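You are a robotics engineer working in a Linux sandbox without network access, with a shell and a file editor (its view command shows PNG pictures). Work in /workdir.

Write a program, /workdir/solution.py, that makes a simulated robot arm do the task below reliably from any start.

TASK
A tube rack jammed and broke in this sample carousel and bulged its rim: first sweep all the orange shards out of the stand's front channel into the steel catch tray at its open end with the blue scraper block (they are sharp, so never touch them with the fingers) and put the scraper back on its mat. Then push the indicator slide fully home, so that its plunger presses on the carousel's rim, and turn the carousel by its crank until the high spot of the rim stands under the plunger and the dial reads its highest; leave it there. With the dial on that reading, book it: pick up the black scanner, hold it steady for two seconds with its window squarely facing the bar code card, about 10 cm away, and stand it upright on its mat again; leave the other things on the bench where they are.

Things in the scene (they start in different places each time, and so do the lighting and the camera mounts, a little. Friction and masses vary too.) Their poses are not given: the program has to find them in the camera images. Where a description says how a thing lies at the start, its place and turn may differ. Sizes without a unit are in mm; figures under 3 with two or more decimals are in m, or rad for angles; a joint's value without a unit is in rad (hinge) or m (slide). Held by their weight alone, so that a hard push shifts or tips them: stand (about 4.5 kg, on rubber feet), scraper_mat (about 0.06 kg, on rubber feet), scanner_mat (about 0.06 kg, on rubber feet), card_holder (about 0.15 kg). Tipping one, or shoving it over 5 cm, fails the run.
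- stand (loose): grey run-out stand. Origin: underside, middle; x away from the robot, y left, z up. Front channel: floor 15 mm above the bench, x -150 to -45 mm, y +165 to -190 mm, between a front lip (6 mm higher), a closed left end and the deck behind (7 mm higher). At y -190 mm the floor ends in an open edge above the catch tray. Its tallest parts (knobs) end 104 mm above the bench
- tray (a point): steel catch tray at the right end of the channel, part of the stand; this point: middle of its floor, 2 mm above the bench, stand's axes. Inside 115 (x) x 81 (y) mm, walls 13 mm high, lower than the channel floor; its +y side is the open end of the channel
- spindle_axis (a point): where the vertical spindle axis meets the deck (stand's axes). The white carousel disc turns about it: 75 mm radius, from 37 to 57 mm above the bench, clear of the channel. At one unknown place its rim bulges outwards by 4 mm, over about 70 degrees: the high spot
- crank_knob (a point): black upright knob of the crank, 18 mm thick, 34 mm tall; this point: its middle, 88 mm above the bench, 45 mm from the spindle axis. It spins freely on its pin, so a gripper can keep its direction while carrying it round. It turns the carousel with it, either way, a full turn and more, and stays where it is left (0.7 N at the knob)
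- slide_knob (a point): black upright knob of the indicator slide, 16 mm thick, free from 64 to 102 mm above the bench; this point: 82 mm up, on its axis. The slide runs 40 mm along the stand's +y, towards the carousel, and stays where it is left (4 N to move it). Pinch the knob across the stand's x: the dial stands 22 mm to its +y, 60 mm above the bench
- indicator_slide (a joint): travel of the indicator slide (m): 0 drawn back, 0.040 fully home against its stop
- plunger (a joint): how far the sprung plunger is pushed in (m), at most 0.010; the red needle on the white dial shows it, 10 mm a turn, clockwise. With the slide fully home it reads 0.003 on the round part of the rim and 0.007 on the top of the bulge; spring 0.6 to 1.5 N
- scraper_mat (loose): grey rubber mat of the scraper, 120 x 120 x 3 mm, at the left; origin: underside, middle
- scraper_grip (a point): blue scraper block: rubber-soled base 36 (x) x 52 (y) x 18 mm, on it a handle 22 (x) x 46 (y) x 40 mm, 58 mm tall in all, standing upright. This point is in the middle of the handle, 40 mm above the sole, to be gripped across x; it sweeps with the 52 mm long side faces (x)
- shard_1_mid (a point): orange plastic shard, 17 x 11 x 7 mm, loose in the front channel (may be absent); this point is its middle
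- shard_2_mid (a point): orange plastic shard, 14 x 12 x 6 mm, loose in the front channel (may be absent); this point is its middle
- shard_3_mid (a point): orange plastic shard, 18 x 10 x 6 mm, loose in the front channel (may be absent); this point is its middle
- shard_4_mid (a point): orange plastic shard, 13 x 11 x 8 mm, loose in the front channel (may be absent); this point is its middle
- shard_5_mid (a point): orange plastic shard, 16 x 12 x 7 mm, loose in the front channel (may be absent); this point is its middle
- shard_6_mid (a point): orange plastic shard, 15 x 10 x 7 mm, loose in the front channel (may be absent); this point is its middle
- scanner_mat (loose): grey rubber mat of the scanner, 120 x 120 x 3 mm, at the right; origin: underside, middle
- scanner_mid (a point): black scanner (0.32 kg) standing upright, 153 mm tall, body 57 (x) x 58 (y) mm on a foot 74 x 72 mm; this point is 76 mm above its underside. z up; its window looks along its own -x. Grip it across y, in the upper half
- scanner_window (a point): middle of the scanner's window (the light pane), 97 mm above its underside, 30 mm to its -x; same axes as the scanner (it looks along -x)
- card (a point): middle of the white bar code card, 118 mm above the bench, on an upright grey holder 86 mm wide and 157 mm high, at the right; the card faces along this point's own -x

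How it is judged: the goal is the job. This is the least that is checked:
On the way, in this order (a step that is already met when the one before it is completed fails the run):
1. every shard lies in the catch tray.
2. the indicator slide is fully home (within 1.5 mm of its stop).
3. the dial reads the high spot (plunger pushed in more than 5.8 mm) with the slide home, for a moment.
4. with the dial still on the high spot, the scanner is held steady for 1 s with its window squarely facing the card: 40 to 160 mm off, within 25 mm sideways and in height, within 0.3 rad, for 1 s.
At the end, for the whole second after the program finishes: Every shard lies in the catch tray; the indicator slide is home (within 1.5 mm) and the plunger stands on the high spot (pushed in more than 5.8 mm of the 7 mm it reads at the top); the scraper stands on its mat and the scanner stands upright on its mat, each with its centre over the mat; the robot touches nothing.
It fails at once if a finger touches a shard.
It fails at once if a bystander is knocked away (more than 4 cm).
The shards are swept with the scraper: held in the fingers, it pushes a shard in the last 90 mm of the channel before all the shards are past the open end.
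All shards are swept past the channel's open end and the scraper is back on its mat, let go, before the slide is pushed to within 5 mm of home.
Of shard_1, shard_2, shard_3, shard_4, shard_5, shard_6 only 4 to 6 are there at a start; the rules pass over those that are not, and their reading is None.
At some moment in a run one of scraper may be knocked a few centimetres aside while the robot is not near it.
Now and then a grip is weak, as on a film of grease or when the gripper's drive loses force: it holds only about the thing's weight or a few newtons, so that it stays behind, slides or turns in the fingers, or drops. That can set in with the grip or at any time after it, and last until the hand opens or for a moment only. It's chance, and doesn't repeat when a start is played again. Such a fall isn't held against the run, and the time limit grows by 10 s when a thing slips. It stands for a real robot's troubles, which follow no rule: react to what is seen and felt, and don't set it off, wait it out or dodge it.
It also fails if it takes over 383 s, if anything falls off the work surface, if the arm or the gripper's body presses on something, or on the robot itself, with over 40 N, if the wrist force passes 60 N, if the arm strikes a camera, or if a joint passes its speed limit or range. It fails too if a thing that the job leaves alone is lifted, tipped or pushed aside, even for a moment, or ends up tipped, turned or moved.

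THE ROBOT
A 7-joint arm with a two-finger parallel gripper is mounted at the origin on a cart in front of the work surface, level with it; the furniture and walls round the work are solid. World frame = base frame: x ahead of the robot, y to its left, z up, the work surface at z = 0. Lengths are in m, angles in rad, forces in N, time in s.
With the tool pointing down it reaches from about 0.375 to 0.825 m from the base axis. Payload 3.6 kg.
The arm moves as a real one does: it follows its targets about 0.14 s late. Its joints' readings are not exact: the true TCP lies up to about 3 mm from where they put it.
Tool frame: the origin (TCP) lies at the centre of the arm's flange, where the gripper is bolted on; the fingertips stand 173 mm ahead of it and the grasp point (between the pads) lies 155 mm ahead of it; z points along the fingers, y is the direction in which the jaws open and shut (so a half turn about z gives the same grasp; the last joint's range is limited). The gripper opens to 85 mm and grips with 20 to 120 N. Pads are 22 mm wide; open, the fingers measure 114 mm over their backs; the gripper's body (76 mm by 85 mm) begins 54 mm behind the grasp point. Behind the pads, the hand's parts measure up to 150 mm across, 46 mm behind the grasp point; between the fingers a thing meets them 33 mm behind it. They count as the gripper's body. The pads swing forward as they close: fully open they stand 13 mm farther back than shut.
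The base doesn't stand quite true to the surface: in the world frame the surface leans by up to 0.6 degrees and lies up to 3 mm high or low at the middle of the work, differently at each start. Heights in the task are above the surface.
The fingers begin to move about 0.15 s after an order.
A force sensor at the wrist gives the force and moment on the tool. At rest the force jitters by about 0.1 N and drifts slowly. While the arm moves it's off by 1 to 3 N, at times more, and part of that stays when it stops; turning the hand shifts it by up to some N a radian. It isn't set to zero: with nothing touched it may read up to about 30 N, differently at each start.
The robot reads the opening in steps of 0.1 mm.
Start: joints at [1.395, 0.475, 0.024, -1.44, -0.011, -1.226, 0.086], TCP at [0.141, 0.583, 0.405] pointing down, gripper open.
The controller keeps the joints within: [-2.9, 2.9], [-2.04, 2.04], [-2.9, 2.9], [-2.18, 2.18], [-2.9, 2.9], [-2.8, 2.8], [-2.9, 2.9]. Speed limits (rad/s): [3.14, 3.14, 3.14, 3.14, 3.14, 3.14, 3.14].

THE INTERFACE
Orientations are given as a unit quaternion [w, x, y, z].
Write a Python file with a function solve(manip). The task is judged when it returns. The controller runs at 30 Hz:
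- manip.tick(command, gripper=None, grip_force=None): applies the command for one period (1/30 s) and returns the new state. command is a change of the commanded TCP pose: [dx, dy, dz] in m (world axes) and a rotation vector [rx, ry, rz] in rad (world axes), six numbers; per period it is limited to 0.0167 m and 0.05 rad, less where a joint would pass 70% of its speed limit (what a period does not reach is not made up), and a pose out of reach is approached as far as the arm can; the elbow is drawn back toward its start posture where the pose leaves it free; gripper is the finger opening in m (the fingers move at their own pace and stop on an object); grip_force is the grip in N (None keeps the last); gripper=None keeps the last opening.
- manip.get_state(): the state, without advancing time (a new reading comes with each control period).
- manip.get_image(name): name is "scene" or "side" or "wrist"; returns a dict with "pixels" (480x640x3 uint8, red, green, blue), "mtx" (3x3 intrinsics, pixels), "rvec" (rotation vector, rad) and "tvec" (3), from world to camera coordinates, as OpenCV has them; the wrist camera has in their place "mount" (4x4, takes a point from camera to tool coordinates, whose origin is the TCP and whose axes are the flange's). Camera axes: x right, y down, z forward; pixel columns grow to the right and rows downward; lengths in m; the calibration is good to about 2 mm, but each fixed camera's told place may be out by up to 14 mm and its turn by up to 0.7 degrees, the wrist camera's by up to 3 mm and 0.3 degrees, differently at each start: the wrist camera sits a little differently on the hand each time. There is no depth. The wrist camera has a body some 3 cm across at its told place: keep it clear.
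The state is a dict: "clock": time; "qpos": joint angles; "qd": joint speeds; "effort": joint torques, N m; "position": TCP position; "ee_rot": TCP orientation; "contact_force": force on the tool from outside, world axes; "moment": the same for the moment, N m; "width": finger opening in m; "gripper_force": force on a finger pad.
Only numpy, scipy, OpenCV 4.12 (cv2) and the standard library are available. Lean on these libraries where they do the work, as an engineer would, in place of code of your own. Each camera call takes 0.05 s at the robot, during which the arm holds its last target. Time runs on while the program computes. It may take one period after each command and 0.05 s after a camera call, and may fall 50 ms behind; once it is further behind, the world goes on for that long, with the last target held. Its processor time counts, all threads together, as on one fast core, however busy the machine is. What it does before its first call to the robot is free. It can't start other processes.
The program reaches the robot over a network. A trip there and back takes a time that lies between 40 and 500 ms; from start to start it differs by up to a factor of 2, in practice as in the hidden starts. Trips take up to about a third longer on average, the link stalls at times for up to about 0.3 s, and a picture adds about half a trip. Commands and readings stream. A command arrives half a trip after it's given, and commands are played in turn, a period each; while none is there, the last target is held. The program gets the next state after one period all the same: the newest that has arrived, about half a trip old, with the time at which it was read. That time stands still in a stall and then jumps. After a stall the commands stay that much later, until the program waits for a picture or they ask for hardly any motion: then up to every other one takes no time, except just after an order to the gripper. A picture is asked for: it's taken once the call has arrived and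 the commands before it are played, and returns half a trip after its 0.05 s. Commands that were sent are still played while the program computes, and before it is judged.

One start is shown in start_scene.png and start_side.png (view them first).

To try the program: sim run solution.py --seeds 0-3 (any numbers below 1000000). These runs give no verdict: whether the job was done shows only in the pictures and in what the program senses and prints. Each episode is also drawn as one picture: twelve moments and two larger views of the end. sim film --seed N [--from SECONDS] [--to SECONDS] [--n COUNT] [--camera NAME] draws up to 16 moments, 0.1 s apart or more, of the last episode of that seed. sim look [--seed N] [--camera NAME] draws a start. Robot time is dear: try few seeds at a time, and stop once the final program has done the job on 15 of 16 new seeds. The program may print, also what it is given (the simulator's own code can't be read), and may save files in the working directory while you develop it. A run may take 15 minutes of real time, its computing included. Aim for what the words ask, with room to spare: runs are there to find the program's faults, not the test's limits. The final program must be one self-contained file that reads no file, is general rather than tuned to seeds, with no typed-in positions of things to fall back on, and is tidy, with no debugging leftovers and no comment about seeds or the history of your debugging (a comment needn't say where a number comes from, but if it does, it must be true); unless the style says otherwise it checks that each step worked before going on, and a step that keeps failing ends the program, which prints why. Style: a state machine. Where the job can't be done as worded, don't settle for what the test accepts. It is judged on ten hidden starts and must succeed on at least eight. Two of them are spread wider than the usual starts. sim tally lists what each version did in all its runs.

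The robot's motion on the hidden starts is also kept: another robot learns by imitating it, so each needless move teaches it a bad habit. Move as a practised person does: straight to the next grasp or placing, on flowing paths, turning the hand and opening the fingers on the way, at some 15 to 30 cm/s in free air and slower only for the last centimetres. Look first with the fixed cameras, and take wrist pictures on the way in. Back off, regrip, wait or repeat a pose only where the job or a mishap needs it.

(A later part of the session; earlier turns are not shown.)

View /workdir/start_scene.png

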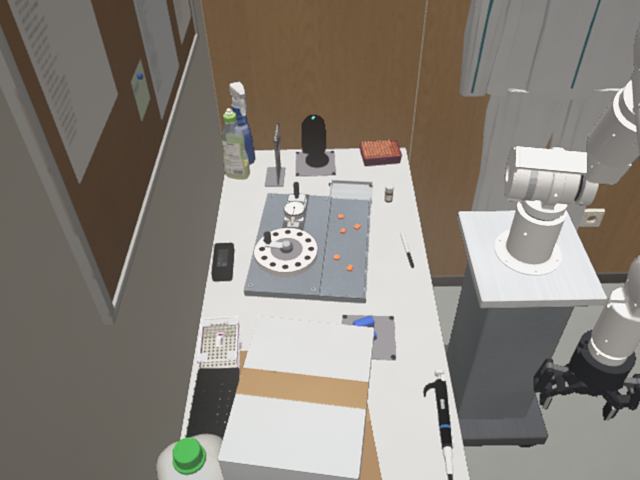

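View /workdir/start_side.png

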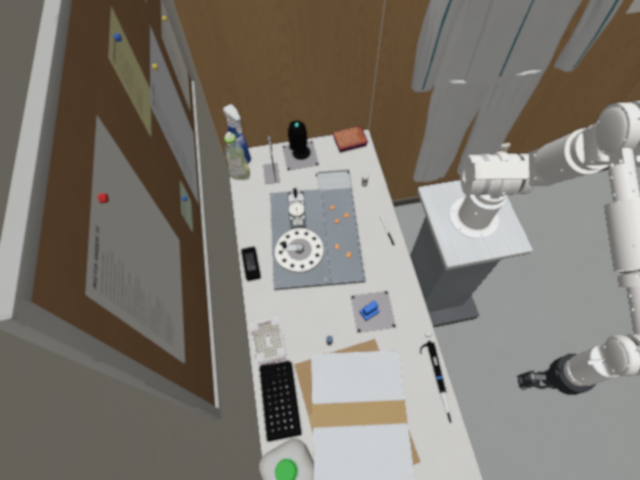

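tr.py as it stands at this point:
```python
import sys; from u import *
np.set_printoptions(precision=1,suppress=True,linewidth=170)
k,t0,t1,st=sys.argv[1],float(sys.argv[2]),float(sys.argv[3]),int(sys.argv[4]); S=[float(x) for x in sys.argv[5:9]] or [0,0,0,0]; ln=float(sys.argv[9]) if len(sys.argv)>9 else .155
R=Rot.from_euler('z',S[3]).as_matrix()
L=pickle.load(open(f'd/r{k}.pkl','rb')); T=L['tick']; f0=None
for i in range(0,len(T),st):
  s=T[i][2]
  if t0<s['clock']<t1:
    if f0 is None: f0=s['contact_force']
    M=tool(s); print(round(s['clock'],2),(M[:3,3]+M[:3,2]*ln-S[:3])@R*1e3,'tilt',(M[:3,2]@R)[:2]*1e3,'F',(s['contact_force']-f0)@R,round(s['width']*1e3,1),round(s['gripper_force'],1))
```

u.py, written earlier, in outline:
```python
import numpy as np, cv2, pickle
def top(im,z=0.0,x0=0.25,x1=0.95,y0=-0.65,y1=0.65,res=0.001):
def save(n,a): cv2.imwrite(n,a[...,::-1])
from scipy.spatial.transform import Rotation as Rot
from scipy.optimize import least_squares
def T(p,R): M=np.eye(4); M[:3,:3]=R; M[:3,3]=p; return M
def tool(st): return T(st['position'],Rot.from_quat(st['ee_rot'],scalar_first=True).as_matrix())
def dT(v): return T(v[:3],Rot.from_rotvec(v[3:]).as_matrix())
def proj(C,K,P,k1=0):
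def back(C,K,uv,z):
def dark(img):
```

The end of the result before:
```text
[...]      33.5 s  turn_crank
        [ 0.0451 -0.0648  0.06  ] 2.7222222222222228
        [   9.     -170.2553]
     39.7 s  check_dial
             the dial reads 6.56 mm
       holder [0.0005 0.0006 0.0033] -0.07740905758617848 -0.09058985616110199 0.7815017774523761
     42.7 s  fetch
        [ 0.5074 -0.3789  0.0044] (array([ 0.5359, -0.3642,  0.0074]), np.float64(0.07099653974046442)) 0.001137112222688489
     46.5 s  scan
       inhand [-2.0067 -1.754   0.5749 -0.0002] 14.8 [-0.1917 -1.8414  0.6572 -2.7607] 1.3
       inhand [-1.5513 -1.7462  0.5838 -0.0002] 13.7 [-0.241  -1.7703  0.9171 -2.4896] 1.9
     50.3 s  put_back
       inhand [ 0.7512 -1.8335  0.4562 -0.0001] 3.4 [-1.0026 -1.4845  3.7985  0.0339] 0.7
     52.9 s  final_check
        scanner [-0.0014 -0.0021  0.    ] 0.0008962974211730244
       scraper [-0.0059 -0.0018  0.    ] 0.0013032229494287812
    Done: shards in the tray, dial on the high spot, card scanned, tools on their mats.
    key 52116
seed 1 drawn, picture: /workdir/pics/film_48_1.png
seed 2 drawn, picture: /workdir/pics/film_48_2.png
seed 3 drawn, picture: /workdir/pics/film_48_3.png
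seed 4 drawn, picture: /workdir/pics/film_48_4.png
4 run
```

```bash
cd /workdir; sim film --seed 1 --from 49 --to 56.5 --n 16 --camera scene; python3 tr.py 54743 49 56.5 3 0 0 0 0 .155; python3 tr.py 51638 6.8 9 2 0 0 0 0; python3 -c "
from u import *
sheet('54743',sel=[3,4,14,15,16,17,18,19,20,21,22,23,24,25,26,27,28,29,30,31])"
```

View /workdir/pics/a.png

```text
picture: /workdir/pics/part_1_1.png
49.06 [ 533.5 -356.6  185.4] tilt [ 2.1 -1.6] F [0. 0. 0.] 85.0 0.0
49.16 [ 535.8 -356.4  170.4] tilt [ 1.7 -1.4] F [ 0.1 -0.3 -1.1] 85.0 0.0
49.26 [ 536.2 -356.2  155.5] tilt [ 0.4 -0.7] F [ 0.3  0.3 -1.5] 85.0 0.0
49.36 [ 536.1 -356.1  143.8] tilt [-0.4 -0.3] F [-0.6  0.6 -1.6] 85.0 0.0
49.46 [ 536.1 -356.1  136. ] tilt [-0.5 -0.2] F [-0.6  0.4 -1.7] 85.0 0.0
49.56 [ 536.1 -356.   132.1] tilt [-0.4 -0.3] F [-0.6  0.8 -1.1] 85.0 0.0
49.66 [ 536.2 -356.1  131.1] tilt [-0.  -0.6] F [-0.8  0.5 -0.9] 85.0 0.0
49.76 [ 536.2 -356.1  130.7] tilt [-0.1 -0.5] F [-0.7  0.3 -0.8] 76.1 0.0
49.86 [ 536.1 -356.   130.3] tilt [-0.6 -0.2] F [-0.4  0.4 -0.5] 62.2 0.0
49.96 [ 536.4 -356.5  130.6] tilt [-0.7 -1.3] F [ 0.6  0.8 18.9] 53.3 66.8
50.06 [ 536.3 -356.5  130.6] tilt [-1.2 -1.4] F [ 0.1  0.5 16.8] 53.3 66.4
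50.16 [ 536.4 -356.5  130.6] tilt [-1.5 -1.3] F [-1.5  1.6 18.6] 53.3 66.6
50.26 [ 536.5 -356.5  130.6] tilt [-1.6 -1.4] F [-3.3  2.6 19.4] 53.3 66.9
50.36 [ 536.6 -356.5  130.6] tilt [-1.5 -1.2] F [-4.2  3.  19.4] 53.3 66.8
50.46 [ 536.6 -356.5  130.6] tilt [-1.6 -1.1] F [-3.6  2.2 14.5] 53.3 66.2
50.56 [ 536.4 -356.5  130.9] tilt [-1.3 -0.2] F [-0.7  0.1 -4.1] 53.3 63.9
50.66 [ 533.3 -354.   135.7] tilt [-10.5   6.3] F [-0.6  1.1 -5.7] 53.3 63.9
50.76 [ 534.2 -354.8  148.8] tilt [-7.1  3.5] F [-0.9 -0.2 -4.6] 53.3 63.9
50.86 [ 536.  -355.3  160.9] tilt [ 0.1 -0.6] F [-0.   0.4 -3.6] 53.3 63.9
50.96 [ 536.4 -351.5  167.4] tilt [ 0.1 -1. ] F [-0.2  0.7 -3.3] 53.3 63.9
51.06 [ 538.6 -345.2  169.8] tilt [ 2.7 -3.6] F [-0.1 -0.6 -4.5] 53.3 63.9
51.16 [ 539.5 -334.   167.6] tilt [ 2.4 -3.2] F [-2.6  0.9 -4.4] 53.3 63.9
51.26 [ 541.  -319.5  164.1] tilt [ 2.2 -2.8] F [-1.1  1.6 -5.6] 53.3 63.9
51.36 [ 542.5 -303.7  160.2] tilt [ 2.2 -2.4] F [ 0.2  0.5 -3.8] 53.3 63.9
51.46 [ 544.1 -288.2  156.6] tilt [ 1.4 -1.8] F [-1.7  1.7 -4.5] 53.3 63.9
52.08 [ 543.6 -267.   150.3] tilt [-0.4 -0.1] F [-1.5  1.  -4.6] 53.3 63.9
52.17 [ 543.  -268.1  150.2] tilt [-0.4 -0.1] F [-1.7  1.2 -4. ] 53.3 63.9
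52.27 [ 542.4 -269.2  150.1] tilt [-0.4 -0.1] F [-1.4  1.2 -4.5] 53.3 63.9
52.38 [ 541.9 -270.4  150.1] tilt [-0.4 -0.3] F [-1.3  0.9 -4.3] 53.3 63.9
52.48 [ 542.2 -269.6  150. ] tilt [-0.2 -0. ] F [-1.5  1.2 -4.3] 53.3 63.9
52.58 [ 542.9 -268.7  149.8] tilt [ 4.5 -1.1] F [-1.6  0.9 -4.1] 53.3 63.9
52.67 [ 544.  -267.5  149.2] tilt [24.3 -5.1] F [-1.5  0.8 -3.6] 53.3 63.9
52.77 [ 545.6 -265.5  147.8] tilt [70.2 -9.7] F [-1.4  1.4 -4.6] 53.3 63.9
52.88 [ 547.6 -262.9  145.8] tilt [137.4 -15.1] F [-1.5  3.8 -4.1] 53.3 63.9
53.48 [ 547.1 -270.9  145.6] tilt [281.2 -38.5] F [-4.3  1.2 10.4] 53.3 65.7
53.58 [ 547.1 -270.9  145.6] tilt [281.3 -38.5] F [-4.3  1.  10.2] 53.3 65.7
53.68 [ 547.1 -270.9  145.6] tilt [281.3 -38.5] F [-4.3  1.  10.2] 53.3 65.7
53.78 [ 547.1 -270.9  145.6] tilt [281.3 -38.5] F [-4.2  1.2 10.2] 53.3 65.7
53.88 [ 547.1 -270.9  145.6] tilt [281.5 -38.5] F [-4.4  1.  10.3] 53.3 65.7
53.98 [ 546.8 -270.9  145.6] tilt [283.3 -38.6] F [-4.1  1.   9.1] 53.3 65.6
54.08 [ 545.6 -270.7  145.8] tilt [288.5 -38.9] F [-4.1  0.4  5.6] 53.3 65.2
54.18 [ 543.9 -270.5  146.1] tilt [296.3 -39.3] F [-3.2 -0.   1.4] 53.3 64.7
54.27 [ 542.7 -269.8  146.3] tilt [304.6 -38.6] F [-2.5  0.2 -0.5] 53.3 64.5
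54.38 [ 541.6 -269.5  146.4] tilt [310.9 -38.2] F [-1.9 -0.1 -0.7] 53.3 64.4
54.48 [ 541.2 -269.4  146.4] tilt [313.1 -38.1] F [-2.  -0.3 -0.5] 53.3 64.4
54.58 [ 540.9 -268.9  145.9] tilt [313.1 -36.9] F [-2.4  1.1 -2.3] 58.0 0.0
54.68 [ 541.1 -268.5  145.9] tilt [313.4 -36.5] F [-2.4  1.8 -2. ] 66.0 0.0
54.78 [ 541.  -268.7  145.9] tilt [313.4 -36.6] F [-1.8  1.  -1.7] 66.0 0.0
54.88 [ 539.1 -267.9  145.6] tilt [304.9 -34. ] F [-2.6  1.7 -2.8] 66.0 0.0
54.98 [ 539.1 -268.4  146.9] tilt [286.4 -32.9] F [-2.1  1.4 -1.9] 66.0 0.0
55.08 [ 538.6 -268.1  146.6] tilt [256.9 -29. ] F [-2.5  1.5 -1.5] 66.0 0.0
55.18 [ 537.9 -267.8  146.1] tilt [223.5 -24.7] F [-2.4  1.3 -1.8] 66.0 0.0
55.28 [ 537.2 -267.5  145.6] tilt [188.8 -20.4] F [-1.3  1.3 -1.1] 66.0 0.0
55.38 [ 536.4 -267.2  145.1] tilt [153.6 -16.1] F [-2.   1.3 -1.1] 66.0 0.0
55.48 [ 535.5 -267.   144.6] tilt [118.1 -11.8] F [-1.5  1.2 -1.4] 66.0 0.0
55.58 [ 534.7 -266.7  144.1] tilt [82.4 -7.5] F [-1.4  1.4 -0.9] 66.0 0.0
55.68 [ 533.8 -266.8  143.6] tilt [47.6 -3.7] F [-1.6  1.5 -1.4] 66.0 0.0
55.78 [ 532.8 -267.4  143.3] tilt [20.3 -1.3] F [-1.5  0.8 -0.9] 66.0 0.0
55.88 [ 532.7 -267.5  142.9] tilt [ 6.5 -0.2] F [-1.6  1.3 -1. ] 66.0 0.0
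55.98 [ 532.9 -267.2  142.5] tilt [1.7 0.3] F [-1.6  1.1 -1.1] 66.0 0.0
56.08 [ 533.3 -266.7  142.2] tilt [0.1 0.4] F [-1.4  1.4 -1.1] 56.6 0.0
56.18 [ 533.7 -266.1  142. ] tilt [-0.5  0.5] F [-1.6  1.3 -1.2] 41.6 0.0
56.28 [ 534.  -265.8  141.9] tilt [-0.6  0.6] F [-1.3  1.3 -1.2] 26.5 0.0
56.38 [ 534.  -266.   141.8] tilt [-0.7  0.5] F [-1.6  1.3 -1. ] 11.5 0.0
56.48 [ 534.  -266.3  141.8] tilt [-0.7  0.5] F [-1.5  1.2 -1.1] 0.1 0.0
6.87 [328.1 317.5  81.7] tilt [ 0.4 -1. ] F [0. 0. 0.] 50.0 0.0
6.93 [328.2 317.5  71.2] tilt [-0.3 -1. ] F [-1.7  1.7  0.3] 50.0 0.0
7.0 [328.4 317.3  62.2] tilt [-0.5 -1.2] F [-1.4  1.4  0.4] 50.0 0.0
7.06 [328.4 317.3  55.9] tilt [-0.6 -1.3] F [-1.6  1.4  0.7] 50.0 0.0
7.13 [328.3 317.4  49.9] tilt [-0.6 -1.1] F [-1.4  1.6 -0.6] 50.0 0.0
7.2 [328.1 317.5  46.4] tilt [-0.6 -1. ] F [-2.   1.5  0.4] 50.0 0.0
7.27 [328.1 317.7  44.7] tilt [-0.4 -0.7] F [-1.9  1.5  0.5] 50.0 0.0
7.33 [328.  317.9  44. ] tilt [-0.2 -0.4] F [-2.4  1.4  0.8] 50.0 0.0
7.4 [328.  318.   43.7] tilt [ 0.  -0.1] F [-2.1  1.5  0.5] 47.5 0.0
7.47 [328.  318.1  43.6] tilt [ 0. -0.] F [-2.1  1.6  0.6] 37.9 0.0
7.53 [327.9 318.1  43.6] tilt [-0.  0.] F [-2.   1.5  0.5] 27.9 0.0
7.6 [327.7 317.9  43.6] tilt [-0.7 -0.5] F [-2.3  1.3  2.1] 21.6 29.0
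7.67 [327.7 317.9  43.6] tilt [-0.7 -0.5] F [-2.1  1.1  4.4] 21.6 29.4
7.73 [327.7 317.9  43.6] tilt [-0.8 -0.5] F [-1.8  0.8  5.1] 21.6 29.5
7.8 [327.7 317.9  43.6] tilt [-0.9 -0.5] F [-1.6  0.5  2.5] 21.6 29.3
7.87 [327.7 317.9  43.5] tilt [-0.9 -0.3] F [-1.6  0.8  1.1] 21.9 5.0
7.93 [327.5 317.9  43.4] tilt [-1.1 -0.3] F [-1.7  0.9  1.1] 22.0 3.4
8.0 [327.5 317.9  43.4] tilt [-1.2 -0.3] F [-1.7  1.   1. ] 22.0 3.3
8.07 [327.5 317.9  43.4] tilt [-1.1 -0.5] F [-2.   1.4  0.6] 22.0 3.3
8.13 [327.3 317.5  43.7] tilt [-1.9 -2. ] F [-1.7  2.3 -0.1] 22.0 3.3
8.19 [326.1 316.4  46.2] tilt [-5.  -4.8] F [-2.4  1.4 -0.5] 22.0 3.0
8.26 [325.9 316.1  52.5] tilt [-5.5 -5.3] F [-3.3  2.5  0.3] 22.0 2.5
8.33 [326.7 316.2  61.8] tilt [-4.2 -4.4] F [-1.6  1.   0.6] 22.0 1.7
8.4 [327.2 316.1  69.9] tilt [-3.6 -3.5] F [-2.5  0.3  1.3] 21.9 3.0
8.47 [328.4 315.9  76.4] tilt [-1.4 -1.1] F [-2.   1.7  1.6] 20.9 0.0
8.53 [329.3 315.1  80.7] tilt [0.1 0.3] F [-1.9  1.4  1.1] 10.1 0.0
8.6 [331.9 311.4  82.8] tilt [-0.2  0.6] F [-2.3  1.9  1.2] 0.7 0.0
8.67 [337.8 305.3  83.8] tilt [1.  1.5] F [-2.7  2.3  1.5] 0.0 0.0
8.73 [344.5 296.8  83.8] tilt [1.4 1.7] F [-2.4  2.3  0.2] 0.0 0.0
8.8 [351.9 286.3  83.1] tilt [1.3 1.2] F [-2.6  1.9  0.8] 0.0 0.0
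8.86 [358.8 276.5  82.5] tilt [1.7 1.1] F [-2.3  1.5  0.3] 0.0 0.0
8.93 [367.4 264.   82.2] tilt [3.5 0.2] F [ 0.8 -0.8  0.3] 0.0 0.0
```

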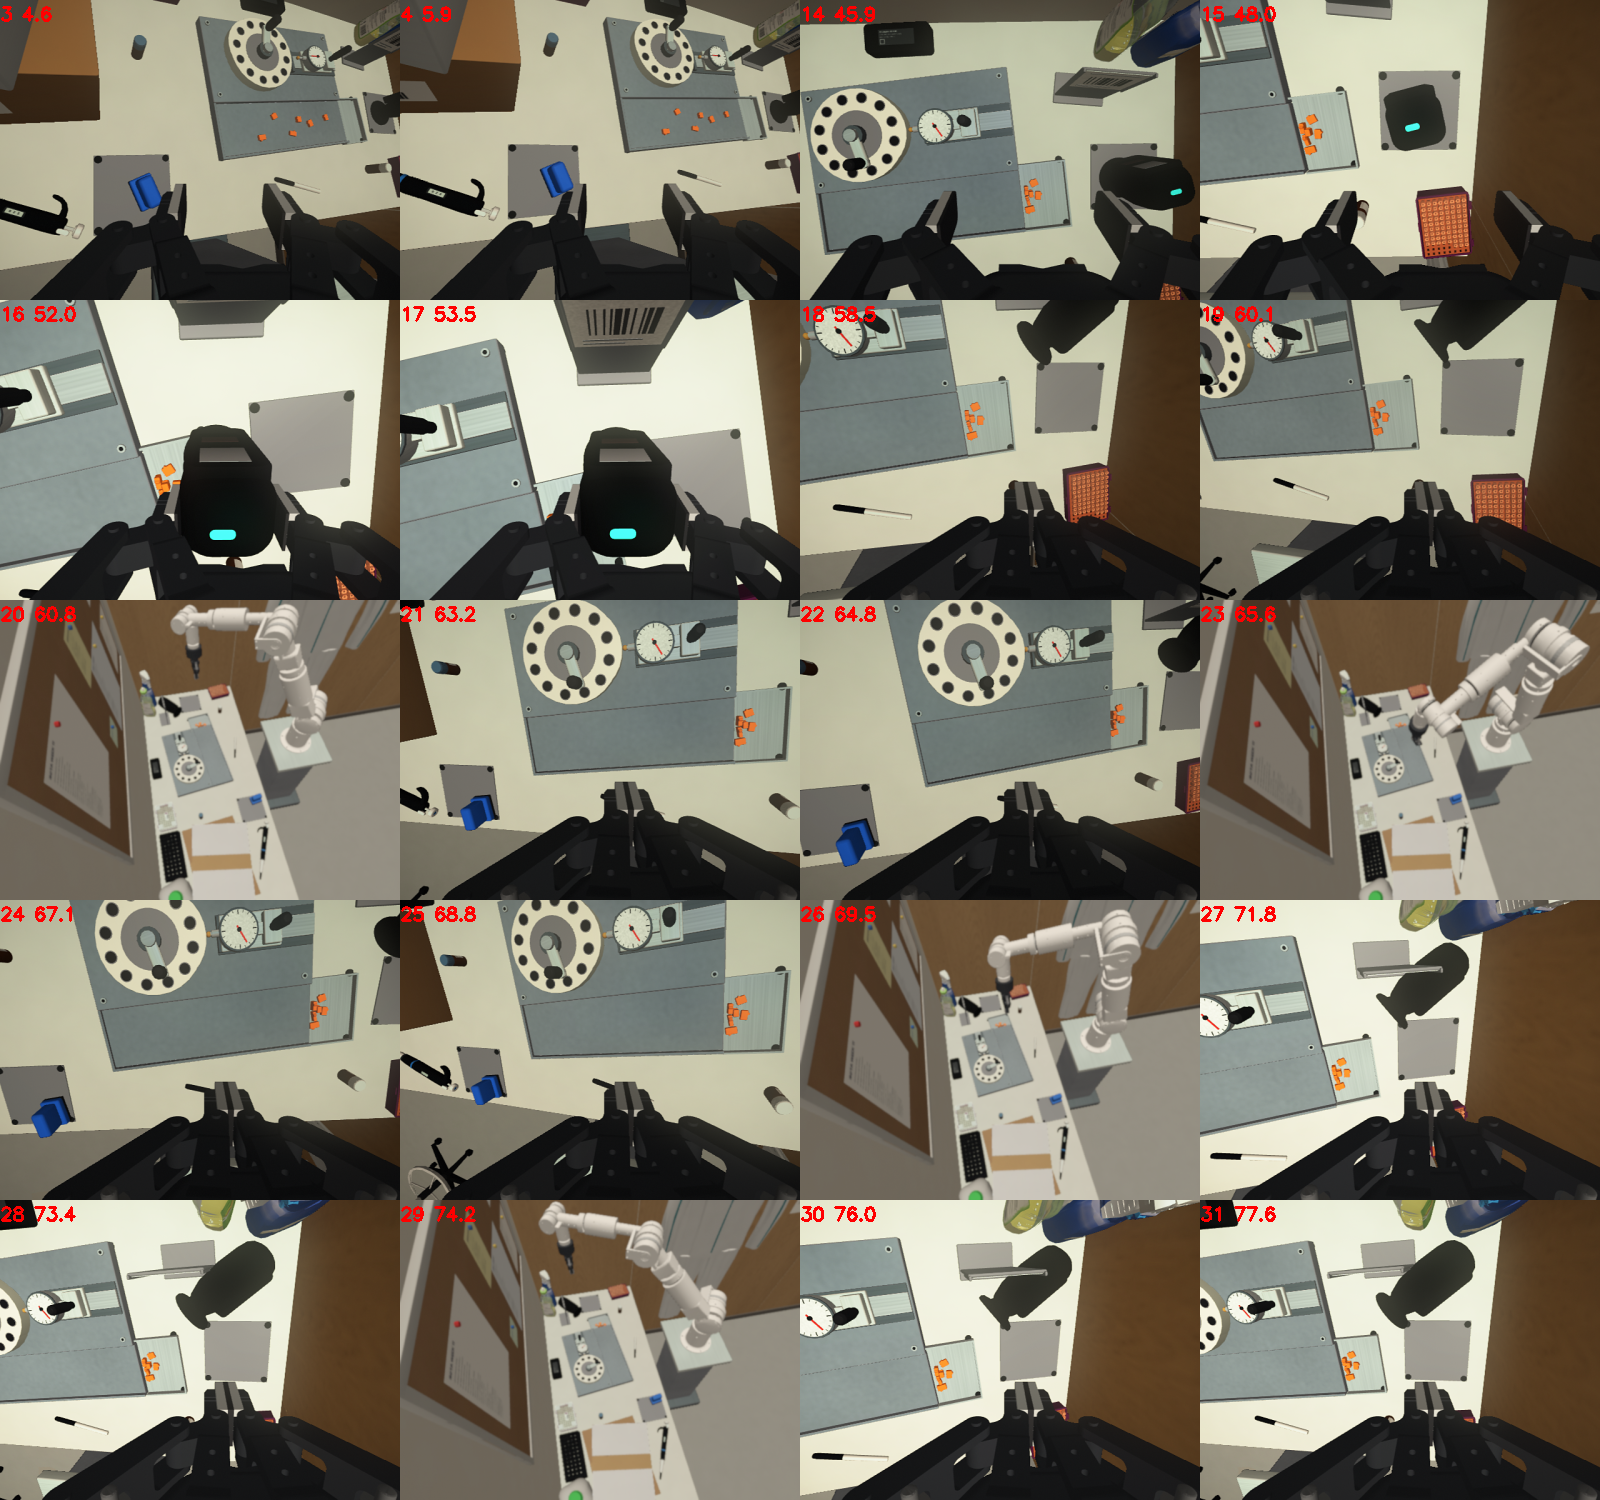

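```bash
cd /workdir; cat > t10.py <<'E'
exec(open('p1.py').read()+open('off.py').read())
t=[];u=[]
for k,S in (('54743',(.5681,.0192,.0029,.1157)),('50710',(.5387,-.0222,.0007,-.0919)),('51638',(.5379,.0652,-.0013,.0816)),('52116',(.5572,-.0124,.0054,-.0955)),('48575',(.564,.035,.003,-.1118))):
    L,V,H=load(k); S=pose(S[:3],S[3])
    I=[i for i,x in enumerate(L['img']) if x[0]=='wrist' and .05<x[2]['width']<.056 and x[2]['gripper_force']>5]
    t.append(V[I[0]].pixels[170:430,270:470].copy()); i=I[0]-1
    u.append(V[i].plan(V[i].pixels,S@pose((-.1,-.215,.008)),.06,.0003)[0][:,:400])
    for i in I:
        v=V[i]; lamp=np.argwhere(lamp_mask(v)[300:430,300:450])[:,::-1]+(300,300)
        roi=v.value[200:300,320:400]; thr=(np.percentile(roi,10)+np.percentile(roi,90))/2; p=max(blobs(v.value[215:300,305:415]>thr,20),key=len)+(305,215)
        Cam=inverse(H[i])@v.frame; w=View(None,v.matrix,Cam)
        print(k,i,lamp.mean(0),lamp.std(0),p.mean(0),p.min(0),p.max(0),thr,w.cast(lamp.mean(0),-.025)*1e3,w.cast(p.mean(0),.030)*1e3)
cv2.imwrite('pics/a.png',np.vstack([cv2.resize(np.hstack(t),(2000,520)),np.hstack(u)])[...,::-1])
E
python3 t10.py
```

View /workdir/pics/a.png

```text
54743 16 [356.1 375.1] [11.53  4.66] [358.06 247.7 ] [319 236] [402 259] 57.5 [ -0.54  -4.55 -25.  ] [22.73  0.15 30.  ]
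54743 17 [356.33 373.88] [11.52  4.68] [357.76 248.33] [319 238] [402 258] 69.5 [ -0.1   -4.49 -25.  ] [22.45  0.02 30.  ]
50710 15 [363.18 384.99] [11.46  4.17] [364.18 252.94] [325 240] [409 265] 34.0 [ -3.63  -4.55 -25.  ] [21.27  0.27 30.  ]
50710 16 [362.7  384.96] [11.43  4.16] [364.57 252.82] [325 239] [409 265] 34.0 [ -3.62  -4.7  -25.  ] [21.33  0.44 30.  ]
50710 17 [359.95 376.37] [10.97  4.33] [364.16 248.37] [325 236] [408 260] 31.5 [ -0.45  -5.66 -25.  ] [23.36  0.2  30.  ]
51638 23 [364.86 376.08] [11.84  4.69] [363.34 243.7 ] [324 231] [410 255] 38.0 [ -1.73  -4.15 -25.  ] [23.4  -0.02 30.  ]
51638 24 [364.86 376.08] [11.84  4.69] [363.34 243.7 ] [324 231] [410 255] 38.0 [ -1.73  -4.15 -25.  ] [23.4  -0.02 30.  ]
51638 25 [364.81 376.02] [11.88  4.68] [363.32 243.67] [324 231] [410 255] 37.5 [ -1.71  -4.16 -25.  ] [23.42 -0.03 30.  ]
52116 15 [362.18 359.46] [11.46  4.44] [362.66 236.35] [324 226] [407 246] 48.5 [  1.31  -4.61 -25.  ] [25.27  0.16 30.  ]
52116 16 [362.18 359.46] [11.46  4.44] [362.66 236.35] [324 226] [407 246] 48.5 [  1.31  -4.61 -25.  ] [25.27  0.16 30.  ]
52116 17 [362.14 359.22] [11.41  4.59] [362.71 236.36] [324 226] [407 246] 47.0 [  1.4   -4.62 -25.  ] [25.27  0.18 30.  ]
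48575 16 [366.44 378.36] [11.48  4.51] [364.05 249.55] [325 237] [409 261] 35.0 [ -1.    -4.49 -25.  ] [22.49 -0.41 30.  ]
48575 17 [366.51 378.17] [11.36  4.58] [363.89 249.51] [325 237] [409 261] 36.5 [ -0.93  -4.47 -25.  ] [22.51 -0.48 30.  ]
```

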